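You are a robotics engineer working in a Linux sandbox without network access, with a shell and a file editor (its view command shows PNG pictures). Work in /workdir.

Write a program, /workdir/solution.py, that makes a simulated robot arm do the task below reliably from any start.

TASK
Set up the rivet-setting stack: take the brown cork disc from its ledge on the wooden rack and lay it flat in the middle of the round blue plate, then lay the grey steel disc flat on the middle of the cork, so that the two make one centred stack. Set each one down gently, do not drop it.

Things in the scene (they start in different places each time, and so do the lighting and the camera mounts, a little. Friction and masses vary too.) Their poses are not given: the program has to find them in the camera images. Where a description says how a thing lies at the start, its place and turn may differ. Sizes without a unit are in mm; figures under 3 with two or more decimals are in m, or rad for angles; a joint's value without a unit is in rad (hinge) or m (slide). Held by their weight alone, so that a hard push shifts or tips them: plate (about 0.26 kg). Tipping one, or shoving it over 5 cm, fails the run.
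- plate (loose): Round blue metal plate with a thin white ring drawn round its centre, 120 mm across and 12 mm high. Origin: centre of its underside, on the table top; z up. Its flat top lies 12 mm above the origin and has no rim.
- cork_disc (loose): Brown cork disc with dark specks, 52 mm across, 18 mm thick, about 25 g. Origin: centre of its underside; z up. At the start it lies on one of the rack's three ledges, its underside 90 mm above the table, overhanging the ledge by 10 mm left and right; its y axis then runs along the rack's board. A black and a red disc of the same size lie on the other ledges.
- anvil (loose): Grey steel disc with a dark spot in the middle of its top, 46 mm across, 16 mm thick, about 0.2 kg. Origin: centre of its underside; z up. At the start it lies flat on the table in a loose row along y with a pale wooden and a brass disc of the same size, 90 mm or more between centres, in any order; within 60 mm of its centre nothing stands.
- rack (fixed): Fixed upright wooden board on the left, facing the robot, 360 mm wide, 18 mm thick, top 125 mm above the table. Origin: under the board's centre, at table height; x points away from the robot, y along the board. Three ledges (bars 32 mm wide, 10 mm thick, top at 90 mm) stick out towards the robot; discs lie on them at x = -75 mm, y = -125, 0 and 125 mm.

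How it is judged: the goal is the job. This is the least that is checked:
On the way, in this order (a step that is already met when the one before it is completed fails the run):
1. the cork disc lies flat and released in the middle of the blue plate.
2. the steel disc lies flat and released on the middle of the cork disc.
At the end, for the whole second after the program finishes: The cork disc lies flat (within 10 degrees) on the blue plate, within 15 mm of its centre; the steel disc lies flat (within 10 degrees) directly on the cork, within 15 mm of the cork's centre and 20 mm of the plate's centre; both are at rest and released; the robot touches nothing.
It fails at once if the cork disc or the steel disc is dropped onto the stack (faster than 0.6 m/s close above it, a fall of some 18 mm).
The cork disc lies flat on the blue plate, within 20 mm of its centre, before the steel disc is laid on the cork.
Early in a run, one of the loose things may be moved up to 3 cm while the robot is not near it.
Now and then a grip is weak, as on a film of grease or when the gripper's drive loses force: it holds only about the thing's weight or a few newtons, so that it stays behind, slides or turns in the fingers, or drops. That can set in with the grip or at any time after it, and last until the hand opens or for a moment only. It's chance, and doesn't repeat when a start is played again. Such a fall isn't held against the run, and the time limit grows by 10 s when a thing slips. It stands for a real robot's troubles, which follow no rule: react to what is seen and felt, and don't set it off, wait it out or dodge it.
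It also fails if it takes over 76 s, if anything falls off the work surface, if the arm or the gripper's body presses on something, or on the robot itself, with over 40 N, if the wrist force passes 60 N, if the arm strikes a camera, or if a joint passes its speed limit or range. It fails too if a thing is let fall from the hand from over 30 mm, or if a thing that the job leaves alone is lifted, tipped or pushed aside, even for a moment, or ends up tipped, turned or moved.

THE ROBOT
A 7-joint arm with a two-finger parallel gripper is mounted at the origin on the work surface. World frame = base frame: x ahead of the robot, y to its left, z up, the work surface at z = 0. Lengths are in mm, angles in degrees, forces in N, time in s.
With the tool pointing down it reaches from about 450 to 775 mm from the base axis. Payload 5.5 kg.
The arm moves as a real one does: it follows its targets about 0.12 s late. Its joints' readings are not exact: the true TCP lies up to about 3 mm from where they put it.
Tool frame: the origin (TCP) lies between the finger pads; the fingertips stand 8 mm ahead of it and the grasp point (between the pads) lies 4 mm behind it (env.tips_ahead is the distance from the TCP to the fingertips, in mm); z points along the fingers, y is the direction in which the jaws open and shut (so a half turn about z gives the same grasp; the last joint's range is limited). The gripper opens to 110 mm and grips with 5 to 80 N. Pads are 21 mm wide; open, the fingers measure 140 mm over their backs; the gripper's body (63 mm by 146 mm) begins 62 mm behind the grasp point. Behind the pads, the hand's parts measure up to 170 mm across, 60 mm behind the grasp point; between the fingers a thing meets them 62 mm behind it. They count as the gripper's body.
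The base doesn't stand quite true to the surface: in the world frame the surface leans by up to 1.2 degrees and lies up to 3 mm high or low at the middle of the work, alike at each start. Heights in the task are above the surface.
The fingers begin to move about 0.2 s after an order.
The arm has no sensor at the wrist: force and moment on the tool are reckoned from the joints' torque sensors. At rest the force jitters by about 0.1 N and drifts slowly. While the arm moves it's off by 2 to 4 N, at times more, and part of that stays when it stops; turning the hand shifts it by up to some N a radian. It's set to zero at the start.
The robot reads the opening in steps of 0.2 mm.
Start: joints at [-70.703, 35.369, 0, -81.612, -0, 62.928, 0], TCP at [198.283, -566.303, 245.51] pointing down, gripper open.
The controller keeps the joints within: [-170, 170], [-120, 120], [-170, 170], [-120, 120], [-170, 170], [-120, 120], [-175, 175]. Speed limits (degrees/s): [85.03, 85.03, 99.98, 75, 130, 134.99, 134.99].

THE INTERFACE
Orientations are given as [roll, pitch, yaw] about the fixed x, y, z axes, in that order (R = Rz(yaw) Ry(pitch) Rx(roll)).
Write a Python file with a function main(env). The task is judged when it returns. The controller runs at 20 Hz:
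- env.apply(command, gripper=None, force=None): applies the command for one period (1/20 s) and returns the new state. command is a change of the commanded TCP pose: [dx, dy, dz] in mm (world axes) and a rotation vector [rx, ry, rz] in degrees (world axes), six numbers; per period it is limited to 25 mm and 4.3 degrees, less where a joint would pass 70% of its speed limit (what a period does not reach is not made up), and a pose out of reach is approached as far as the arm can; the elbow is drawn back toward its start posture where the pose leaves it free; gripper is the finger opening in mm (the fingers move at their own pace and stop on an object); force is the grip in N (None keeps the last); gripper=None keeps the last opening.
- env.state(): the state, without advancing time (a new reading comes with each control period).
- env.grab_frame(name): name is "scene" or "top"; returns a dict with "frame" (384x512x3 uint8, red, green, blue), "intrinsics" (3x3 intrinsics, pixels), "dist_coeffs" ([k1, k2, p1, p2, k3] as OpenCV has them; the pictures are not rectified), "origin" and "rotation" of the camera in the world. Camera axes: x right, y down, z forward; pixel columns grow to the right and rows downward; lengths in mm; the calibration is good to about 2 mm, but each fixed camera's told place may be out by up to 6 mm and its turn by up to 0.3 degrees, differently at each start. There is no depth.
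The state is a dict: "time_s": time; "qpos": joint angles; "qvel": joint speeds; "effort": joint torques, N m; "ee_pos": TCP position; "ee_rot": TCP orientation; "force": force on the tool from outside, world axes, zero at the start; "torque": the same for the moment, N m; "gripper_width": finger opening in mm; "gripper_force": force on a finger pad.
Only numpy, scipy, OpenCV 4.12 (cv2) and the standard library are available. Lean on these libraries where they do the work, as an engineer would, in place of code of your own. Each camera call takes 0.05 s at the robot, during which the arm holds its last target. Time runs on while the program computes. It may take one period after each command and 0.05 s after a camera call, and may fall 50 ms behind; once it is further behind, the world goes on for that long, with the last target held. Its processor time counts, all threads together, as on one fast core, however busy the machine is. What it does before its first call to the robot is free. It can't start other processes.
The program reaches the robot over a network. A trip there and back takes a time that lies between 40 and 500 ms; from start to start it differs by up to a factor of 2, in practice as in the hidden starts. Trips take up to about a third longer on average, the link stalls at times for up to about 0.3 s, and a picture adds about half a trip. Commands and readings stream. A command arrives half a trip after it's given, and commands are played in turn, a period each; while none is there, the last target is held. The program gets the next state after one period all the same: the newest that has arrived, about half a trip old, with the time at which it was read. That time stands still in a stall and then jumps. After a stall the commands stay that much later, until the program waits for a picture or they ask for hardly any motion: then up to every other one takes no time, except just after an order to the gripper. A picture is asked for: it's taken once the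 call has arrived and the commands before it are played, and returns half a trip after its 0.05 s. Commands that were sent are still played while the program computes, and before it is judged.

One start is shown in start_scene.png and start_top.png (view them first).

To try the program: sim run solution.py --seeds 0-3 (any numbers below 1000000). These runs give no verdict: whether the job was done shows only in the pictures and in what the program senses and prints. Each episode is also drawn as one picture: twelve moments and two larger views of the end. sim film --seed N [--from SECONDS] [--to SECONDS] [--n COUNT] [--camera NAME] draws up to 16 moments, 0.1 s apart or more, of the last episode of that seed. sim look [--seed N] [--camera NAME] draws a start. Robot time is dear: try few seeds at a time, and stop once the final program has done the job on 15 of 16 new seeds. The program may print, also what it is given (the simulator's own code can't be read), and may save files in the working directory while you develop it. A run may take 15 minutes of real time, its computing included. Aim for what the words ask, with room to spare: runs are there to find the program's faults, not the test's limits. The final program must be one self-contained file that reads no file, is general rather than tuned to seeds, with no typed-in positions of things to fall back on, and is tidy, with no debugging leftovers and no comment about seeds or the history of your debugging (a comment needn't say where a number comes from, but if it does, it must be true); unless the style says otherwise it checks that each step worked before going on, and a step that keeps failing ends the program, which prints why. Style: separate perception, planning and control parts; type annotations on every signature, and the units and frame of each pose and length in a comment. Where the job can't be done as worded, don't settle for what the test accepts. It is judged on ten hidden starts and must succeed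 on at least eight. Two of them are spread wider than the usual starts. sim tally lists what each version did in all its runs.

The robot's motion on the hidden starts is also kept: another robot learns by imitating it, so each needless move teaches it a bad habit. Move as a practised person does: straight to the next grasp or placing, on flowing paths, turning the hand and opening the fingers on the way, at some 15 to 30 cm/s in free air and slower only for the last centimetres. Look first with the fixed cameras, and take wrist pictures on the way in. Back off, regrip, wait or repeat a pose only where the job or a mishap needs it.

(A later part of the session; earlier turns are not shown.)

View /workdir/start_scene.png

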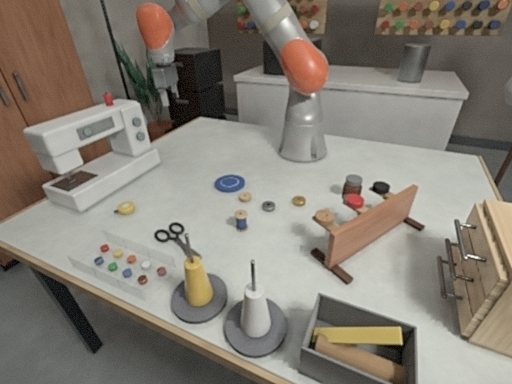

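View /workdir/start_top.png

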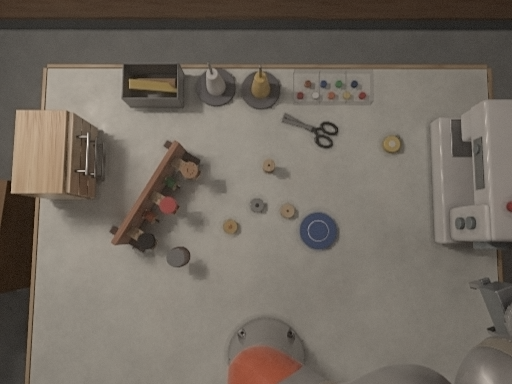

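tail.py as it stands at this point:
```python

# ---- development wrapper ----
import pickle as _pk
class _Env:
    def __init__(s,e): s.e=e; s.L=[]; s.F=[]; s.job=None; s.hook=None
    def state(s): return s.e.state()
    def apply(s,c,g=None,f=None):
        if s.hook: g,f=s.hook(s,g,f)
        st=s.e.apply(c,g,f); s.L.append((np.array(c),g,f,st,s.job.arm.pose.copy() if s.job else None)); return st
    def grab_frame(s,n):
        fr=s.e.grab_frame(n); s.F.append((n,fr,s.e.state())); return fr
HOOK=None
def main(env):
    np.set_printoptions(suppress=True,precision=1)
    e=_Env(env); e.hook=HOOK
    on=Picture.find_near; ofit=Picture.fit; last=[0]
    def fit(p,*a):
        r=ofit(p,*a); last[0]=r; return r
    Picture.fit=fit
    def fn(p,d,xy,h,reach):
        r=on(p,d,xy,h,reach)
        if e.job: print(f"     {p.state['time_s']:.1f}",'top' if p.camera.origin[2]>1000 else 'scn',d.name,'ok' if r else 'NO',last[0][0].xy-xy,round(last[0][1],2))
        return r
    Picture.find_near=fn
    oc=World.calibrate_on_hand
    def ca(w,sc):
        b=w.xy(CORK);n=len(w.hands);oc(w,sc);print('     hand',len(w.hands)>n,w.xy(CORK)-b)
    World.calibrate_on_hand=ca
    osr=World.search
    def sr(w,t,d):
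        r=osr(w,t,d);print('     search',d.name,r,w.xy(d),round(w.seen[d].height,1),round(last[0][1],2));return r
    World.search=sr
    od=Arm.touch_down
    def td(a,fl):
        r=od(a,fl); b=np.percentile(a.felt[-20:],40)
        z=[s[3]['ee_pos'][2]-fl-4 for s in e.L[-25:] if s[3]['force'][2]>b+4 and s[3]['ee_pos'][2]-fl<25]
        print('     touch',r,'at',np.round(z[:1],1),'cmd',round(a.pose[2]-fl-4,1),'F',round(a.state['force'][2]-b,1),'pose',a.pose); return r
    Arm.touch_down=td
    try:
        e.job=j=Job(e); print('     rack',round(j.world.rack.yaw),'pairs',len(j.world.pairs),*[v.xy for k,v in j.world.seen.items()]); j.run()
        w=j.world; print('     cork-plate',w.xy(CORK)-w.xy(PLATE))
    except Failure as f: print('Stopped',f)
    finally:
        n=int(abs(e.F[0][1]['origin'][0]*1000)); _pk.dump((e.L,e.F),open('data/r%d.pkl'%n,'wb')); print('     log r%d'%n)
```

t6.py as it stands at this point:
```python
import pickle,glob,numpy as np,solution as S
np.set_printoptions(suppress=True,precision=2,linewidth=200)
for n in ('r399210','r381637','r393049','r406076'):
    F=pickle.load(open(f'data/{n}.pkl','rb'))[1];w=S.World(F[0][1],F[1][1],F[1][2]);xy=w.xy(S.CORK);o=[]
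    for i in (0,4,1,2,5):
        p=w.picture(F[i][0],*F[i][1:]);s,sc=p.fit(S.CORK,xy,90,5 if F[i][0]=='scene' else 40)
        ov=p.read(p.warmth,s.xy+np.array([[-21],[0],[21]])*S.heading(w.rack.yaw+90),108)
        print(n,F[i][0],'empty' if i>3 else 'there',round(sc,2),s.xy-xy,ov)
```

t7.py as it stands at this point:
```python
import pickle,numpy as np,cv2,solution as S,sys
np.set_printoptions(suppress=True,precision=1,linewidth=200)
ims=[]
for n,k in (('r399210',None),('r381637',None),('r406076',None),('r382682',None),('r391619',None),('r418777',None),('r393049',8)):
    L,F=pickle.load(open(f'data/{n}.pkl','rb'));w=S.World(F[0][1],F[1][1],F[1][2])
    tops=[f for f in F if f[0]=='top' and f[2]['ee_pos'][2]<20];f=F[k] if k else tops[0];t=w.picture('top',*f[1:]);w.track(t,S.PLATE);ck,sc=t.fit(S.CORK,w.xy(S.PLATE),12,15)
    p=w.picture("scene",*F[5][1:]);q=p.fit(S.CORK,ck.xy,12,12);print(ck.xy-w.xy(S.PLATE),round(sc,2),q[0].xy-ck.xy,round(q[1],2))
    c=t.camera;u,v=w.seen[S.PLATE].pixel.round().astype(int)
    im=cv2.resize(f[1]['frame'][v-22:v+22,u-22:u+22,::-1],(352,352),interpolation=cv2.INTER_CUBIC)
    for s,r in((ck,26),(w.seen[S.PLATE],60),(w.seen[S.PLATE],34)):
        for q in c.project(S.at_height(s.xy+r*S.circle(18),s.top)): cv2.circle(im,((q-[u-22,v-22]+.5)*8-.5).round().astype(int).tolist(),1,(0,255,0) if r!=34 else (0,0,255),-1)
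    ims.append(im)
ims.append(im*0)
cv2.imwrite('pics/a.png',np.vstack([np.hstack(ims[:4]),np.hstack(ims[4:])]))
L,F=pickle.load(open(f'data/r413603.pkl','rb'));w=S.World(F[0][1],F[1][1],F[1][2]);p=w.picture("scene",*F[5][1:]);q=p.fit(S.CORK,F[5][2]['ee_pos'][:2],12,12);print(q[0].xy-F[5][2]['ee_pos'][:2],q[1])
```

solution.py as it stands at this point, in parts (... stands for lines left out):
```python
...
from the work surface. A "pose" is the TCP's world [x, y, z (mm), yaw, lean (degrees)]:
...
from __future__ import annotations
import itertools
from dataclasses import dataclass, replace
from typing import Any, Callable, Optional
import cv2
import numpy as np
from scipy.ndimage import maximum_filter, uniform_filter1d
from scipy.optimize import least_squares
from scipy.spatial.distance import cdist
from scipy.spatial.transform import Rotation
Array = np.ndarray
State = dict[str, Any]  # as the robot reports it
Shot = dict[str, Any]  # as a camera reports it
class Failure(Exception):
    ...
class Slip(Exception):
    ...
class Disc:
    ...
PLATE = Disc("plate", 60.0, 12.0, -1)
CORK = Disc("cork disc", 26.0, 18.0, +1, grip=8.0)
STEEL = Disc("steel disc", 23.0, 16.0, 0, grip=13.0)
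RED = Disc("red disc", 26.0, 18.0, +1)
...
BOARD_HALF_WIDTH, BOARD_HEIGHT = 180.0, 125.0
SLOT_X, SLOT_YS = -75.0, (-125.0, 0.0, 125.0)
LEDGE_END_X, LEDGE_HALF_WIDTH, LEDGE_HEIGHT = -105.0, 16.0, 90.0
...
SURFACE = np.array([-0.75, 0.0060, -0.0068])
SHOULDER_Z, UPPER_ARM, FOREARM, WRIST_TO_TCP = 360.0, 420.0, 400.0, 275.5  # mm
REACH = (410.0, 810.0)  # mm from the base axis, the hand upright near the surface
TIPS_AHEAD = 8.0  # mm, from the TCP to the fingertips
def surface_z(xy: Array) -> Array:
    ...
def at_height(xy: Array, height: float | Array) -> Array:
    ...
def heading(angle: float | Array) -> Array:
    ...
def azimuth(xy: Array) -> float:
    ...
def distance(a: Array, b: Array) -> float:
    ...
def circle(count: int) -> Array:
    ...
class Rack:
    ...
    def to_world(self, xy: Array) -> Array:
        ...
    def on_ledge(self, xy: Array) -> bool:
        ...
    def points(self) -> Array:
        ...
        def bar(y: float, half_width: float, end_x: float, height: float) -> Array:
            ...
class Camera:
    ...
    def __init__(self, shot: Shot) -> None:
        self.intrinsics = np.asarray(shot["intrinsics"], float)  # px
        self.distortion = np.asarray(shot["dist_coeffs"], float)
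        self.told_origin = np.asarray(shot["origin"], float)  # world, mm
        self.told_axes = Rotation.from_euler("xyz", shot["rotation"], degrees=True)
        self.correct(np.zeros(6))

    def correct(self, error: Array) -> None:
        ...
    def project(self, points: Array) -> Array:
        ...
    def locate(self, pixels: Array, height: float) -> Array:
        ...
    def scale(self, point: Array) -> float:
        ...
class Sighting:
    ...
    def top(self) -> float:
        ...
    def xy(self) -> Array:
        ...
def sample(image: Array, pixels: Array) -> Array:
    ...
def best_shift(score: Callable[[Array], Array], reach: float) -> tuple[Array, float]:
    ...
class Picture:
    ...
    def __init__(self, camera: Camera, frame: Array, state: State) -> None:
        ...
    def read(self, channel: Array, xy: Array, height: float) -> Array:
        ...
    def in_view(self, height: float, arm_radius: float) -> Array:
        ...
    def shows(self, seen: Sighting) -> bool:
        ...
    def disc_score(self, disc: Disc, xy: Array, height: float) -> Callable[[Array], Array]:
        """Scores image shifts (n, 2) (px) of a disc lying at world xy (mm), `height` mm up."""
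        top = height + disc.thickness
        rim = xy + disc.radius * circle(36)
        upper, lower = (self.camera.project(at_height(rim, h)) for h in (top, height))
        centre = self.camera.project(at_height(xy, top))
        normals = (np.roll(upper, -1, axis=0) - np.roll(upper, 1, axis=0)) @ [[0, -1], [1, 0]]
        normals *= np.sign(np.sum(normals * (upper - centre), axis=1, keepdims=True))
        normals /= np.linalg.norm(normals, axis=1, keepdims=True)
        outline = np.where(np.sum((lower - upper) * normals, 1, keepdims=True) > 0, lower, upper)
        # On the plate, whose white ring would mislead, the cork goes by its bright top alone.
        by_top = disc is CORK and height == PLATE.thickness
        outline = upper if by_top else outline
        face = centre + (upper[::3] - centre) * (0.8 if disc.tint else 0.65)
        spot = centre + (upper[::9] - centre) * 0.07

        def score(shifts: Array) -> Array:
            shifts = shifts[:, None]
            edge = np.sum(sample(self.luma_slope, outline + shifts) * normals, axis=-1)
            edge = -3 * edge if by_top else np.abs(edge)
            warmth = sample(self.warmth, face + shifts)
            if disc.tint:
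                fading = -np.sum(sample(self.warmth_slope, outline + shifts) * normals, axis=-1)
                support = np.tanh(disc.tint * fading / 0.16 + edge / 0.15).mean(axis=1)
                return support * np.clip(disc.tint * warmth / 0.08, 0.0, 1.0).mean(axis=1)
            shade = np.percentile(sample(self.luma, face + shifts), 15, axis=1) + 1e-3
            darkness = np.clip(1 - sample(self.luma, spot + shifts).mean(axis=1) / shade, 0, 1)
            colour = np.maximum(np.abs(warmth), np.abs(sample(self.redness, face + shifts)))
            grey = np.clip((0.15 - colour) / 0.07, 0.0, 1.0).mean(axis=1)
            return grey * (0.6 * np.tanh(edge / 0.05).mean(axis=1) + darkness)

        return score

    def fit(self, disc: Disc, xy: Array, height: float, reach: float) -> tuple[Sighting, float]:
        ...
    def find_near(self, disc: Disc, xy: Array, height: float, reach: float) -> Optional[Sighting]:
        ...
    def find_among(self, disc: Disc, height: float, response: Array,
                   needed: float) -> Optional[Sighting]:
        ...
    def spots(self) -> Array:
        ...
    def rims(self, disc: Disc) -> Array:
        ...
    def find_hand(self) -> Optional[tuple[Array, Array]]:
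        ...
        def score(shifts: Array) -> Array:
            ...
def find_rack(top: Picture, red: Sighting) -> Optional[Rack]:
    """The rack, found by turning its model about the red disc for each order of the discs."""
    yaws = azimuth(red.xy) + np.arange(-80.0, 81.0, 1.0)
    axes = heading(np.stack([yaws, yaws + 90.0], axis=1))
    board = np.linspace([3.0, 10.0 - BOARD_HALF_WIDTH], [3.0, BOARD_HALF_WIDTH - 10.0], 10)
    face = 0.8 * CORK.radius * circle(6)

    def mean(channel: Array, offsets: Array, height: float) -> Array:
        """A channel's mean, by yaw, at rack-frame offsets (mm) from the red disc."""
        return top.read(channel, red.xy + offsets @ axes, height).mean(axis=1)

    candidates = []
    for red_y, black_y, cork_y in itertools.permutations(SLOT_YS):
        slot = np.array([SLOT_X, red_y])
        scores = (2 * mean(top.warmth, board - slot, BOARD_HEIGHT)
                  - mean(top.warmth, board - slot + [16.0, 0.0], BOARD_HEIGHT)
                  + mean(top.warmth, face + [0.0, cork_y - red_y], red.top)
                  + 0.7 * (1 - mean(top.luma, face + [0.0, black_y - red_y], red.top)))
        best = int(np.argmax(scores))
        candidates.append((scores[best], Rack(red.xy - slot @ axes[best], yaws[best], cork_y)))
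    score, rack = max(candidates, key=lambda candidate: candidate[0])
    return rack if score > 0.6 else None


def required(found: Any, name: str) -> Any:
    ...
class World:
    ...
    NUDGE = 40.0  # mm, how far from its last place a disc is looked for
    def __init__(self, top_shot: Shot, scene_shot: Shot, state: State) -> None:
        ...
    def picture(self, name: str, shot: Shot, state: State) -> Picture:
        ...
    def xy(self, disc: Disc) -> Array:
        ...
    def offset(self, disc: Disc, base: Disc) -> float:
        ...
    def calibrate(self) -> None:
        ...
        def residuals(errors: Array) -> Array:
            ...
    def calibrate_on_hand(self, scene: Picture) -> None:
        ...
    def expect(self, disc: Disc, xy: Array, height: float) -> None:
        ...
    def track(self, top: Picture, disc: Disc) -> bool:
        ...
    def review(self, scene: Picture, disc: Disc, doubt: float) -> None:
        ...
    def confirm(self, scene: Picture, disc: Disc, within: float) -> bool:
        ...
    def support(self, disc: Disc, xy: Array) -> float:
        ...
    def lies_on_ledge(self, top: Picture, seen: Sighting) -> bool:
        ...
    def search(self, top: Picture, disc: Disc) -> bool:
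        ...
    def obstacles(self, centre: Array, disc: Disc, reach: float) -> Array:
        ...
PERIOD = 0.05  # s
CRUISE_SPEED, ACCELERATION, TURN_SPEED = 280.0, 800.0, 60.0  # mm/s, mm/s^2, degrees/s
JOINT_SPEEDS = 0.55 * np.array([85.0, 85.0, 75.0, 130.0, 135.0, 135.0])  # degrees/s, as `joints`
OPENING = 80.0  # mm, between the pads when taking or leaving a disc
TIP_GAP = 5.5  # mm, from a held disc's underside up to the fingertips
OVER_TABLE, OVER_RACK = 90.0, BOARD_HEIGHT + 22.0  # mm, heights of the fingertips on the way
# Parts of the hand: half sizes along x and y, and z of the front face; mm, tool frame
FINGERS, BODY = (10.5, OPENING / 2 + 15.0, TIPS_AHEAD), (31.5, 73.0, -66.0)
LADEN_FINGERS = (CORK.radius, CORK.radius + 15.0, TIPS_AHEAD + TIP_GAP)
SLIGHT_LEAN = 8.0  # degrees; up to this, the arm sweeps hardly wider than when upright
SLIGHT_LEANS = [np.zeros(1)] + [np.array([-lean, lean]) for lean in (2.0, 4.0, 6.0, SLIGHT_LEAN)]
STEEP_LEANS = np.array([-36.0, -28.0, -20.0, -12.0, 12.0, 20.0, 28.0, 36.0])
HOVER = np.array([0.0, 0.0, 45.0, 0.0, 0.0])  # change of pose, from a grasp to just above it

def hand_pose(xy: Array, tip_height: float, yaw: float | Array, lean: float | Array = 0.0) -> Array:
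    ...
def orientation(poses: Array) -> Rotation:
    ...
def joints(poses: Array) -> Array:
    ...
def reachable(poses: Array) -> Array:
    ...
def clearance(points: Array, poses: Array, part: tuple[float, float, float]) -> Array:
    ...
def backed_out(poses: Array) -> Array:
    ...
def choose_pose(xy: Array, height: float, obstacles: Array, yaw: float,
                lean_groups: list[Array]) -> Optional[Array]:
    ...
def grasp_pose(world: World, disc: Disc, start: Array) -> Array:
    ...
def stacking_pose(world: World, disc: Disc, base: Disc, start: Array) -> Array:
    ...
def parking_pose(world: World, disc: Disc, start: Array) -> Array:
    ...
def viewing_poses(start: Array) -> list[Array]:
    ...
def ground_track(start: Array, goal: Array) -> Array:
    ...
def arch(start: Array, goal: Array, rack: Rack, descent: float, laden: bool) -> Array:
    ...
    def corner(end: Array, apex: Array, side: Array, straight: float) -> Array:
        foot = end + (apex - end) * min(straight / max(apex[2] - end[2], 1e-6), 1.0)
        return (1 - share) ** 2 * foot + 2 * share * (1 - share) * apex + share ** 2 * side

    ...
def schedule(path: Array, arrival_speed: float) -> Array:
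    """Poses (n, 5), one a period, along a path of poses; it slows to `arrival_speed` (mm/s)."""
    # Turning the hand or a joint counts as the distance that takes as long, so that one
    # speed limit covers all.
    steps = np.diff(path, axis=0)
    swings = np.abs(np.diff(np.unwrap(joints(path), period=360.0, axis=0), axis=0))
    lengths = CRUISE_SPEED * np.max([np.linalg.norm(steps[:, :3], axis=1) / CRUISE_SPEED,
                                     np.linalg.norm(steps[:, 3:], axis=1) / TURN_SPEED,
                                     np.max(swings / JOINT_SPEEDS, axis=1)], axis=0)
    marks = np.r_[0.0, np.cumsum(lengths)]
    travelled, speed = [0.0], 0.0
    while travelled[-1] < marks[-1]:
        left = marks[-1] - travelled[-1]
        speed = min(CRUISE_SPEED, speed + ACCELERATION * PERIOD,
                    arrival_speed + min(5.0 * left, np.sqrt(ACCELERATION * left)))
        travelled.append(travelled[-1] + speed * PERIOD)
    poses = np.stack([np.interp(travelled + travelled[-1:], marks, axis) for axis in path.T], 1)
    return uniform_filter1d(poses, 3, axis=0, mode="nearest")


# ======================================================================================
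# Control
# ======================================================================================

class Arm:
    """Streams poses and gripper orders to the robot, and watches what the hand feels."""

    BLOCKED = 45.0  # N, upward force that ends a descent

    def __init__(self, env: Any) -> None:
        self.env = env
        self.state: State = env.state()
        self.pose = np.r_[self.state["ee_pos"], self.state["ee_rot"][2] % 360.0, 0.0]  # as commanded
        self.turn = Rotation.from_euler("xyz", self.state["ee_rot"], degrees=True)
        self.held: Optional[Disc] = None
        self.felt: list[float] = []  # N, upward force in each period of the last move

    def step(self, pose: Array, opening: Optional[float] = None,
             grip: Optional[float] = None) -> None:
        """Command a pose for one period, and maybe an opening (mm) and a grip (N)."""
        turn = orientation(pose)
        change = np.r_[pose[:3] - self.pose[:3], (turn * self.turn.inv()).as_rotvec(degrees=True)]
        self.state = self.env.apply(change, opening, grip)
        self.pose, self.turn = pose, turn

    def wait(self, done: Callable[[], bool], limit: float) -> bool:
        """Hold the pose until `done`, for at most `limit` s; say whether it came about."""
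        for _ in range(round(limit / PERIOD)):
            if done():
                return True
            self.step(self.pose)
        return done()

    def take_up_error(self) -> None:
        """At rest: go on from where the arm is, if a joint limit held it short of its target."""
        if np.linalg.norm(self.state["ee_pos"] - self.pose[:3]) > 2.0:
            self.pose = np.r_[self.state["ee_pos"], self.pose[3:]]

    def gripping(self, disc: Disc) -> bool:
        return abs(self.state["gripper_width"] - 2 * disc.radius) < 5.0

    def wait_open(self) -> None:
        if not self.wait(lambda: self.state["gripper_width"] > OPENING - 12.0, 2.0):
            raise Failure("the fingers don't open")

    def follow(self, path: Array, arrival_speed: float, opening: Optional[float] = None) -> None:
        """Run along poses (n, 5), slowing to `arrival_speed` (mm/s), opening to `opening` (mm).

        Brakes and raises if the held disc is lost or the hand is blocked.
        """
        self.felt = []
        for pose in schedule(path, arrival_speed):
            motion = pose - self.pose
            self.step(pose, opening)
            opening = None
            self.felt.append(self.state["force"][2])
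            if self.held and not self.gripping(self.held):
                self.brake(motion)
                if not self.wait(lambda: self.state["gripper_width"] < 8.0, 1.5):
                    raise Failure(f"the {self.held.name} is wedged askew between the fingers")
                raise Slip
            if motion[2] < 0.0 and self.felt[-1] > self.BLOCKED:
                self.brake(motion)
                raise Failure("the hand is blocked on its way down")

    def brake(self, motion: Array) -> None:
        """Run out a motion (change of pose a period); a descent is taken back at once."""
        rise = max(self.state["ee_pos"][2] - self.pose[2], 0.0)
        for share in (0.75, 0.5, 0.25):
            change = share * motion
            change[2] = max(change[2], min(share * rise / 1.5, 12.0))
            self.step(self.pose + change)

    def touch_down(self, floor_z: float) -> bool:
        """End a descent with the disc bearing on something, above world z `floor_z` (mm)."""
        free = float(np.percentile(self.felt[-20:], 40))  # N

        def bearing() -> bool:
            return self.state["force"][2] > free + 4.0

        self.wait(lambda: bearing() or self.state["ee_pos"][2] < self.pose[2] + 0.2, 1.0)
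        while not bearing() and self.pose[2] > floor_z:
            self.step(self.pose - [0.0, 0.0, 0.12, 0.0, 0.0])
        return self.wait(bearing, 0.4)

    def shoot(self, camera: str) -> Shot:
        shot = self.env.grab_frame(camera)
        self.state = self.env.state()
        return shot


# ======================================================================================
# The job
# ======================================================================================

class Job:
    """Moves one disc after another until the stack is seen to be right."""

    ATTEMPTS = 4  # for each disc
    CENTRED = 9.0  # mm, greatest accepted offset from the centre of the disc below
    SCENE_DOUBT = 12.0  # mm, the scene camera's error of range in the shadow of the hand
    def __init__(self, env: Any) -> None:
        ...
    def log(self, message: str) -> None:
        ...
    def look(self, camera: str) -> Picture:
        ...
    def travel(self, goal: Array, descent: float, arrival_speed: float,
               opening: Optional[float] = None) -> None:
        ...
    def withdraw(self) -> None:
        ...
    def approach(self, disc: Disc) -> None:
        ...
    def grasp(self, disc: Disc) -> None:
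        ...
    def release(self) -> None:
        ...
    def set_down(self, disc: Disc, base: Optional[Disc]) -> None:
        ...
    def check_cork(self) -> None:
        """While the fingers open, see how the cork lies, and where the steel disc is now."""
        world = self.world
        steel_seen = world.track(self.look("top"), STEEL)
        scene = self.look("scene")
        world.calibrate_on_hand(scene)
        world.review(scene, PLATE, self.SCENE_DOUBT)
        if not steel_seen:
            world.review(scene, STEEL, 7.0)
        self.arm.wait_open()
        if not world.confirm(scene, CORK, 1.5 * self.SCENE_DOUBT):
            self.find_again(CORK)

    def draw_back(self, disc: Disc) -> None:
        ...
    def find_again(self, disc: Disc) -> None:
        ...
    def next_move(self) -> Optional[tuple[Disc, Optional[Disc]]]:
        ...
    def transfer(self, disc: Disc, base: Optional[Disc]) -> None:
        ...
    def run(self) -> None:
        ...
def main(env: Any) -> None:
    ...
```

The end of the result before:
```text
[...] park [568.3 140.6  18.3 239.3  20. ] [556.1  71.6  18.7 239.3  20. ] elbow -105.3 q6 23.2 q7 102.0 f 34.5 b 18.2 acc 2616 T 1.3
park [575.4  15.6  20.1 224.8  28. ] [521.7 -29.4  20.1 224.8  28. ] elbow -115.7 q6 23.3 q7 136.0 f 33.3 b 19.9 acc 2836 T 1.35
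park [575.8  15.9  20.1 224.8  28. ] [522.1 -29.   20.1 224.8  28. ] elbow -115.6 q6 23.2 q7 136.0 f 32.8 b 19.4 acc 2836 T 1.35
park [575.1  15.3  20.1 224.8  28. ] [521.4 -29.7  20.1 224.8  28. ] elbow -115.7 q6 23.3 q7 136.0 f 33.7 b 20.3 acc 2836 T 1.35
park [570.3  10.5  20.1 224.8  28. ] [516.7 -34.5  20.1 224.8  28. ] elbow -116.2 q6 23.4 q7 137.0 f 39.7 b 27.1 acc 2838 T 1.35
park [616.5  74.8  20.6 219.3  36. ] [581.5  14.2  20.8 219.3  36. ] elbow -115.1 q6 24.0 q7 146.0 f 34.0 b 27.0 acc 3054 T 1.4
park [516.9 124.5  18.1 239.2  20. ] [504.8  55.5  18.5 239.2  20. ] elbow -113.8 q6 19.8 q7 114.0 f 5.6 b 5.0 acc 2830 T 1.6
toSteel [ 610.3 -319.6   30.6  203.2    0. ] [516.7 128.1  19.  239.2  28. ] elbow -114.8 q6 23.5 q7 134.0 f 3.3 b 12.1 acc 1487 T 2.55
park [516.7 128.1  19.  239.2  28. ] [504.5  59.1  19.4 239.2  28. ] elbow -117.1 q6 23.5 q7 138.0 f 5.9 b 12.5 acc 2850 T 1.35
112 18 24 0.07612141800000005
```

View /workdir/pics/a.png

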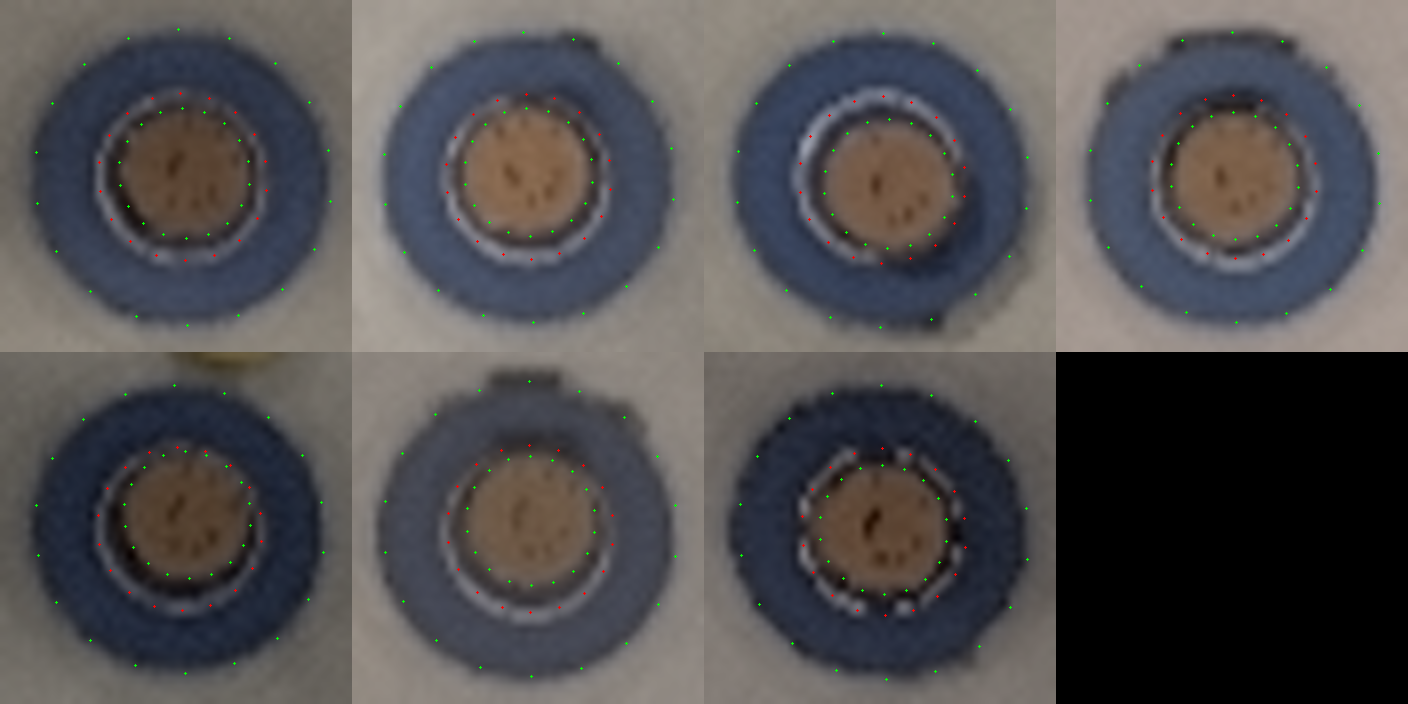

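```bash
cd /workdir; cat ed.py - > e1.py <<'E'
rep("""        # On the plate, whose white ring would mislead, the cork goes by its bright top alone.
        by_top = disc is CORK and height == PLATE.thickness
""","""        # From above, the plate's white ring would mislead, so there cork goes by its bright top.
        by_top = disc is CORK and height == PLATE.thickness and self.camera.looks_down
""")
rep("        self.correct(np.zeros(6))\n","        self.looks_down = self.told_axes.apply([0.0, 0.0, 1.0])[2] < -0.9\n        self.correct(np.zeros(6))\n")
rep("1.5 * self.SCENE_DOUBT","CORK.radius")
rep("CENTRED = 9.0","CENTRED = 10.0")
rep("""        foot = end +""","""        straight = 50.0 if abs(end[4]) > SLIGHT_LEAN else straight  # out from under a ledge first
        foot = end +""")
between("    # Turning the hand or a joint","    marks = ",'''    # Each step counts as the distance that, at cruising speed, takes as long as its travel,
    # its bend, the hand's turn or a joint's swing needs, so that one speed limit covers all.
    path = path[np.r_[True, np.linalg.norm(np.diff(path, axis=0), axis=1) > 1e-3]]
    if len(path) < 2:
        return path
    steps = np.diff(path, axis=0)
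    travel = np.linalg.norm(steps[:, :3], axis=1)
    directions = steps[:, :3] / (travel[:, None] + 1e-6)
    bends = np.linalg.norm(np.diff(directions, axis=0, prepend=directions[:1]), axis=1)
    swings = np.abs(np.diff(np.unwrap(joints(path), period=360.0, axis=0), axis=0))
    lengths = CRUISE_SPEED * np.max([travel / CRUISE_SPEED,
                                     np.sqrt(travel * bends / (1.5 * ACCELERATION)),
                                     np.linalg.norm(steps[:, 3:], axis=1) / TURN_SPEED,
                                     np.max(swings / JOINT_SPEEDS, axis=1)], axis=0)
''')
open('solution.py','w').write(s)
t=open('tail.py').read()
t=t.replace("""        w=j.world; print""","""        t=j.arm.state['time_s']; j.travel(viewing_poses(j.arm.pose)[0],0,200); e.grab_frame('top')
        w=j.world; print""")
open('tail.py','w').write(t)
E
python3 e1.py; OMP_NUM_THREADS=1 python3 t3.py
cat > fin.py <<'E'
import pickle,numpy as np,cv2,solution as S,sys
np.set_printoptions(suppress=True,precision=1,linewidth=200)
ims=[]
for n in sys.argv[1:]:
    L,F=pickle.load(open(f'data/{n}.pkl','rb'));w=S.World(F[0][1],F[1][1],F[1][2])
    f=F[-1]
    if f[0]!='top': continue
    t=w.picture('top',*f[1:]);pl=t.fit(S.PLATE,w.xy(S.PLATE),0,40)[0]
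    ring=t.camera.project(S.at_height(pl.xy+34*S.circle(48),12));sh,_=S.best_shift(lambda s:np.minimum(S.sample(t.luma,ring+s[:,None]),.85).mean(1),1)
    c=t.camera.locate(pl.pixel+sh,12);st,sc=t.fit(S.STEEL,c,30,12)
    print(n,'ring-plate',c-pl.xy,'steel-ring',st.xy-c,round(np.linalg.norm(st.xy-c),1),round(sc,2))
    u,v=pl.pixel.round().astype(int);im=cv2.resize(f[1]['frame'][v-22:v+22,u-22:u+22,::-1],(264,264),interpolation=cv2.INTER_CUBIC)
    q=t.camera.project(S.at_height(c,46));cv2.circle(im,((q-[u-22,v-22]+.5)*6-.5).round().astype(int).tolist(),2,(0,255,0),-1)
    cv2.putText(im,n,(3,14),0,.5,(0,0,255),1);ims.append(im)
while len(ims)%4: ims.append(ims[0]*0)
cv2.imwrite('pics/a.png',np.vstack([np.hstack(ims[i:i+4]) for i in range(0,len(ims),4)]))
E
cat > go.sh <<'E'
cat solution.py tail.py $2 > dev.py; sim run dev.py --seeds $1 > out.txt; grep -v "drawn\|printed" out.txt | sed 's/(forces.*limit)//'; python3 fin.py $(grep -o "log r[0-9]*" out.txt | cut -c5-)
E
sh go.sh 2,7,9,10
```

View /workdir/pics/a.png

```text
toSteel [ 610.3 -319.6   30.6  203.2    0. ] [516.7 128.1  19.  239.2  28. ] elbow -115.5 q6 23.5 q7 134.0 f 3.3 b 12.1 acc 1368 T 2.65
112 1 24 0.07467081199999992
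seed 2: ran (27.82 s, 0.15 s of it while the program computed)
  peaks : {'wrist_N': 28.07, 'joint_speed': 0.65}
         rack 38 pairs 3 [ 376.1 -417.3] [514.  186.9] [466.5 135.3]
         hand True [-3.2 -0.6]
         4.5 scn cork disc ok [-0.  0.] 0.73
         5.7 top plate ok [-0.   0.7] 0.85
         touch True at [-0.4] cmd -1.0 F 11.9 pose [ 373.  -417.6   28.8  218.5    0. ]
      9.4 s  laid the cork disc on the plate
         9.8 top steel disc ok [10.  30.9] 1.08
         hand True [ 0.3 -1.4]
         10.1 scn plate ok [2.9 2.2] 0.47
         10.1 scn cork disc ok [ 1.6 10.6] 0.64
         touch True at [-0.4] cmd -1.0 F 23.4 pose [438.4 104.   18.3 275.5  36. ]
     15.7 s  laid the steel disc aside
         17.3 scn steel disc ok [-3.6 -0.4] 0.99
         19.4 top plate ok [ 0.  -0.7] 0.84
         19.4 top cork disc ok [0.6 5.9] 0.93
         touch True at [-0.2] cmd -1.0 F 23.6 pose [ 373.8 -413.1   46.8  251.5   -0. ]
     22.8 s  laid the steel disc on the cork disc
         24.1 scn steel disc ok [ 2.1 -0.5] 0.75
     24.1 s  the stack stands
         cork-plate [0.6 6.5]
         log r393049
seed 7: ran (18.11 s, 0.07 s of it while the program computed)
  peaks : {'wrist_N': 23.93, 'joint_speed': 0.53}
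         rack 39 pairs 3 [ 402.9 -118.9] [637.9 112.4] [496.3 -16.6]
         hand True [3.  0.5]
         4.6 scn cork disc ok [2.1 1.3] 0.59
         6.0 scn plate ok [ 0.5 -1.4] 0.51
         touch True at [-0.7] cmd -1.0 F 14.9 pose [ 405.9 -118.4   27.   219.3    0. ]
      8.6 s  laid the cork disc on the plate
         8.9 top steel disc ok [23.2  7.7] 1.08
         hand True [ 0.6 -1. ]
         9.2 scn plate ok [-3.5 -2.5] 0.51
         9.2 scn cork disc ok [4.  5.2] 0.57
         touch True at [-0.4] cmd -1.0 F 25.5 pose [ 406.5 -119.4   45.   237.3    0. ]
     13.5 s  laid the steel disc on the cork disc
         14.8 scn steel disc ok [-3.1  0.1] 0.68
     14.8 s  the stack stands
         cork-plate [-0.  0.]
         log r378484
seed 9: ran (22.1 s, 0.07 s of it while the program computed)
  peaks : {'wrist_N': 18.24, 'joint_speed': 0.44}
         rack 59 pairs 3 [ 556.5 -280. ] [432.4 392.1] [394.2 193.3]
         hand True [ 0.7 -0.3]
         5.2 scn cork disc ok [ 0.5 -1.1] 0.75
         6.2 top plate ok [-13.4  20.4] 0.85
         6.2 top steel disc NO [ 14.4 -20.4] 0.6
         touch True at [-0.9] cmd -1.2 F 4.2 pose [ 543.7 -259.8   28.5  238.9    0. ]
     10.3 s  laid the cork disc on the plate
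         10.6 top steel disc ok [0.  1.9] 0.83
         hand True [ 0.4 -2.2]
         10.9 scn plate ok [-1.  -0.8] 0.58
         10.9 scn cork disc ok [-1.7  3.9] 0.73
         14.1 top plate ok [0. 0.] 0.84
         14.1 top cork disc ok [0.8 5.8] 0.97
         touch True at [-0.5] cmd -1.0 F 16.8 pose [ 544.8 -256.1   46.8  238.9    0. ]
     17.3 s  laid the steel disc on the cork disc
         18.7 scn steel disc ok [-1.1 -0.8] 0.9
     18.7 s  the stack stands
         cork-plate [0.8 5.8]
         log r391988
seed 10: ran (27.86 s, 0.07 s of it while the program computed)
  peaks : {'wrist_N': 18.11, 'joint_speed': 0.54}
         rack 48 pairs 3 [ 526.1 -365.5] [689.1 123.5] [442.8 193.2]
         hand True [-0.4 -1.9]
         4.6 scn cork disc ok [1.2 1. ] 0.78
         5.8 top plate ok [-1.3  0.6] 0.82
         touch True at [-0.4] cmd -1.0 F 9.3 pose [ 524.4 -367.    29.4  227.9    0. ]
      9.2 s  laid the cork disc on the plate
         9.4 top steel disc ok [-14.7  11.3] 0.89
         hand True [ 0.2 -0.6]
         9.7 scn plate ok [ 0.9 -2.1] 0.54
         9.7 scn cork disc ok [ 5.9 10.5] 0.4
         13.3 top plate ok [0. 0.] 0.84
         13.3 top cork disc ok [-0.8  5.9] 0.94
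     14.1 s  the steel disc slipped from the fingers
         14.4 top plate ok [0. 0.] 0.83
         search steel disc False [427.7 202.1] 0.0 0.19
         14.7 scn steel disc NO [-12.5   9.2] 0.75
         16.6 top steel disc ok [-12.7  10.7] 0.84
         search steel disc True [415.  212.8] 0.0 0.84
         search cork disc False [ 523.8 -361.7] 12.0 0.84
         19.2 top plate ok [0. 0.] 0.85
         19.2 top cork disc ok [0. 0.] 0.96
         touch True at [-0.4] cmd -1.0 F 16.6 pose [ 523.8 -361.7   47.4  178.4    0. ]
     22.9 s  laid the steel disc on the cork disc
         24.3 scn steel disc ok [0.8 1.6] 0.58
     24.3 s  the stack stands
         cork-plate [-0.8  5.9]
         log r418410
4 run
r393049 ring-plate [-0.   0.7] steel-ring [-3.9  5.9] 7.0 1.2
r378484 ring-plate [1.9 0. ] steel-ring [-2.5 -0. ] 2.5 1.19
r391988 ring-plate [-0.7  0. ] steel-ring [-1. 11.] 11.0 0.43
r418410 ring-plate [0. 0.] steel-ring [-12.1  16.6] 20.6 0.29
```

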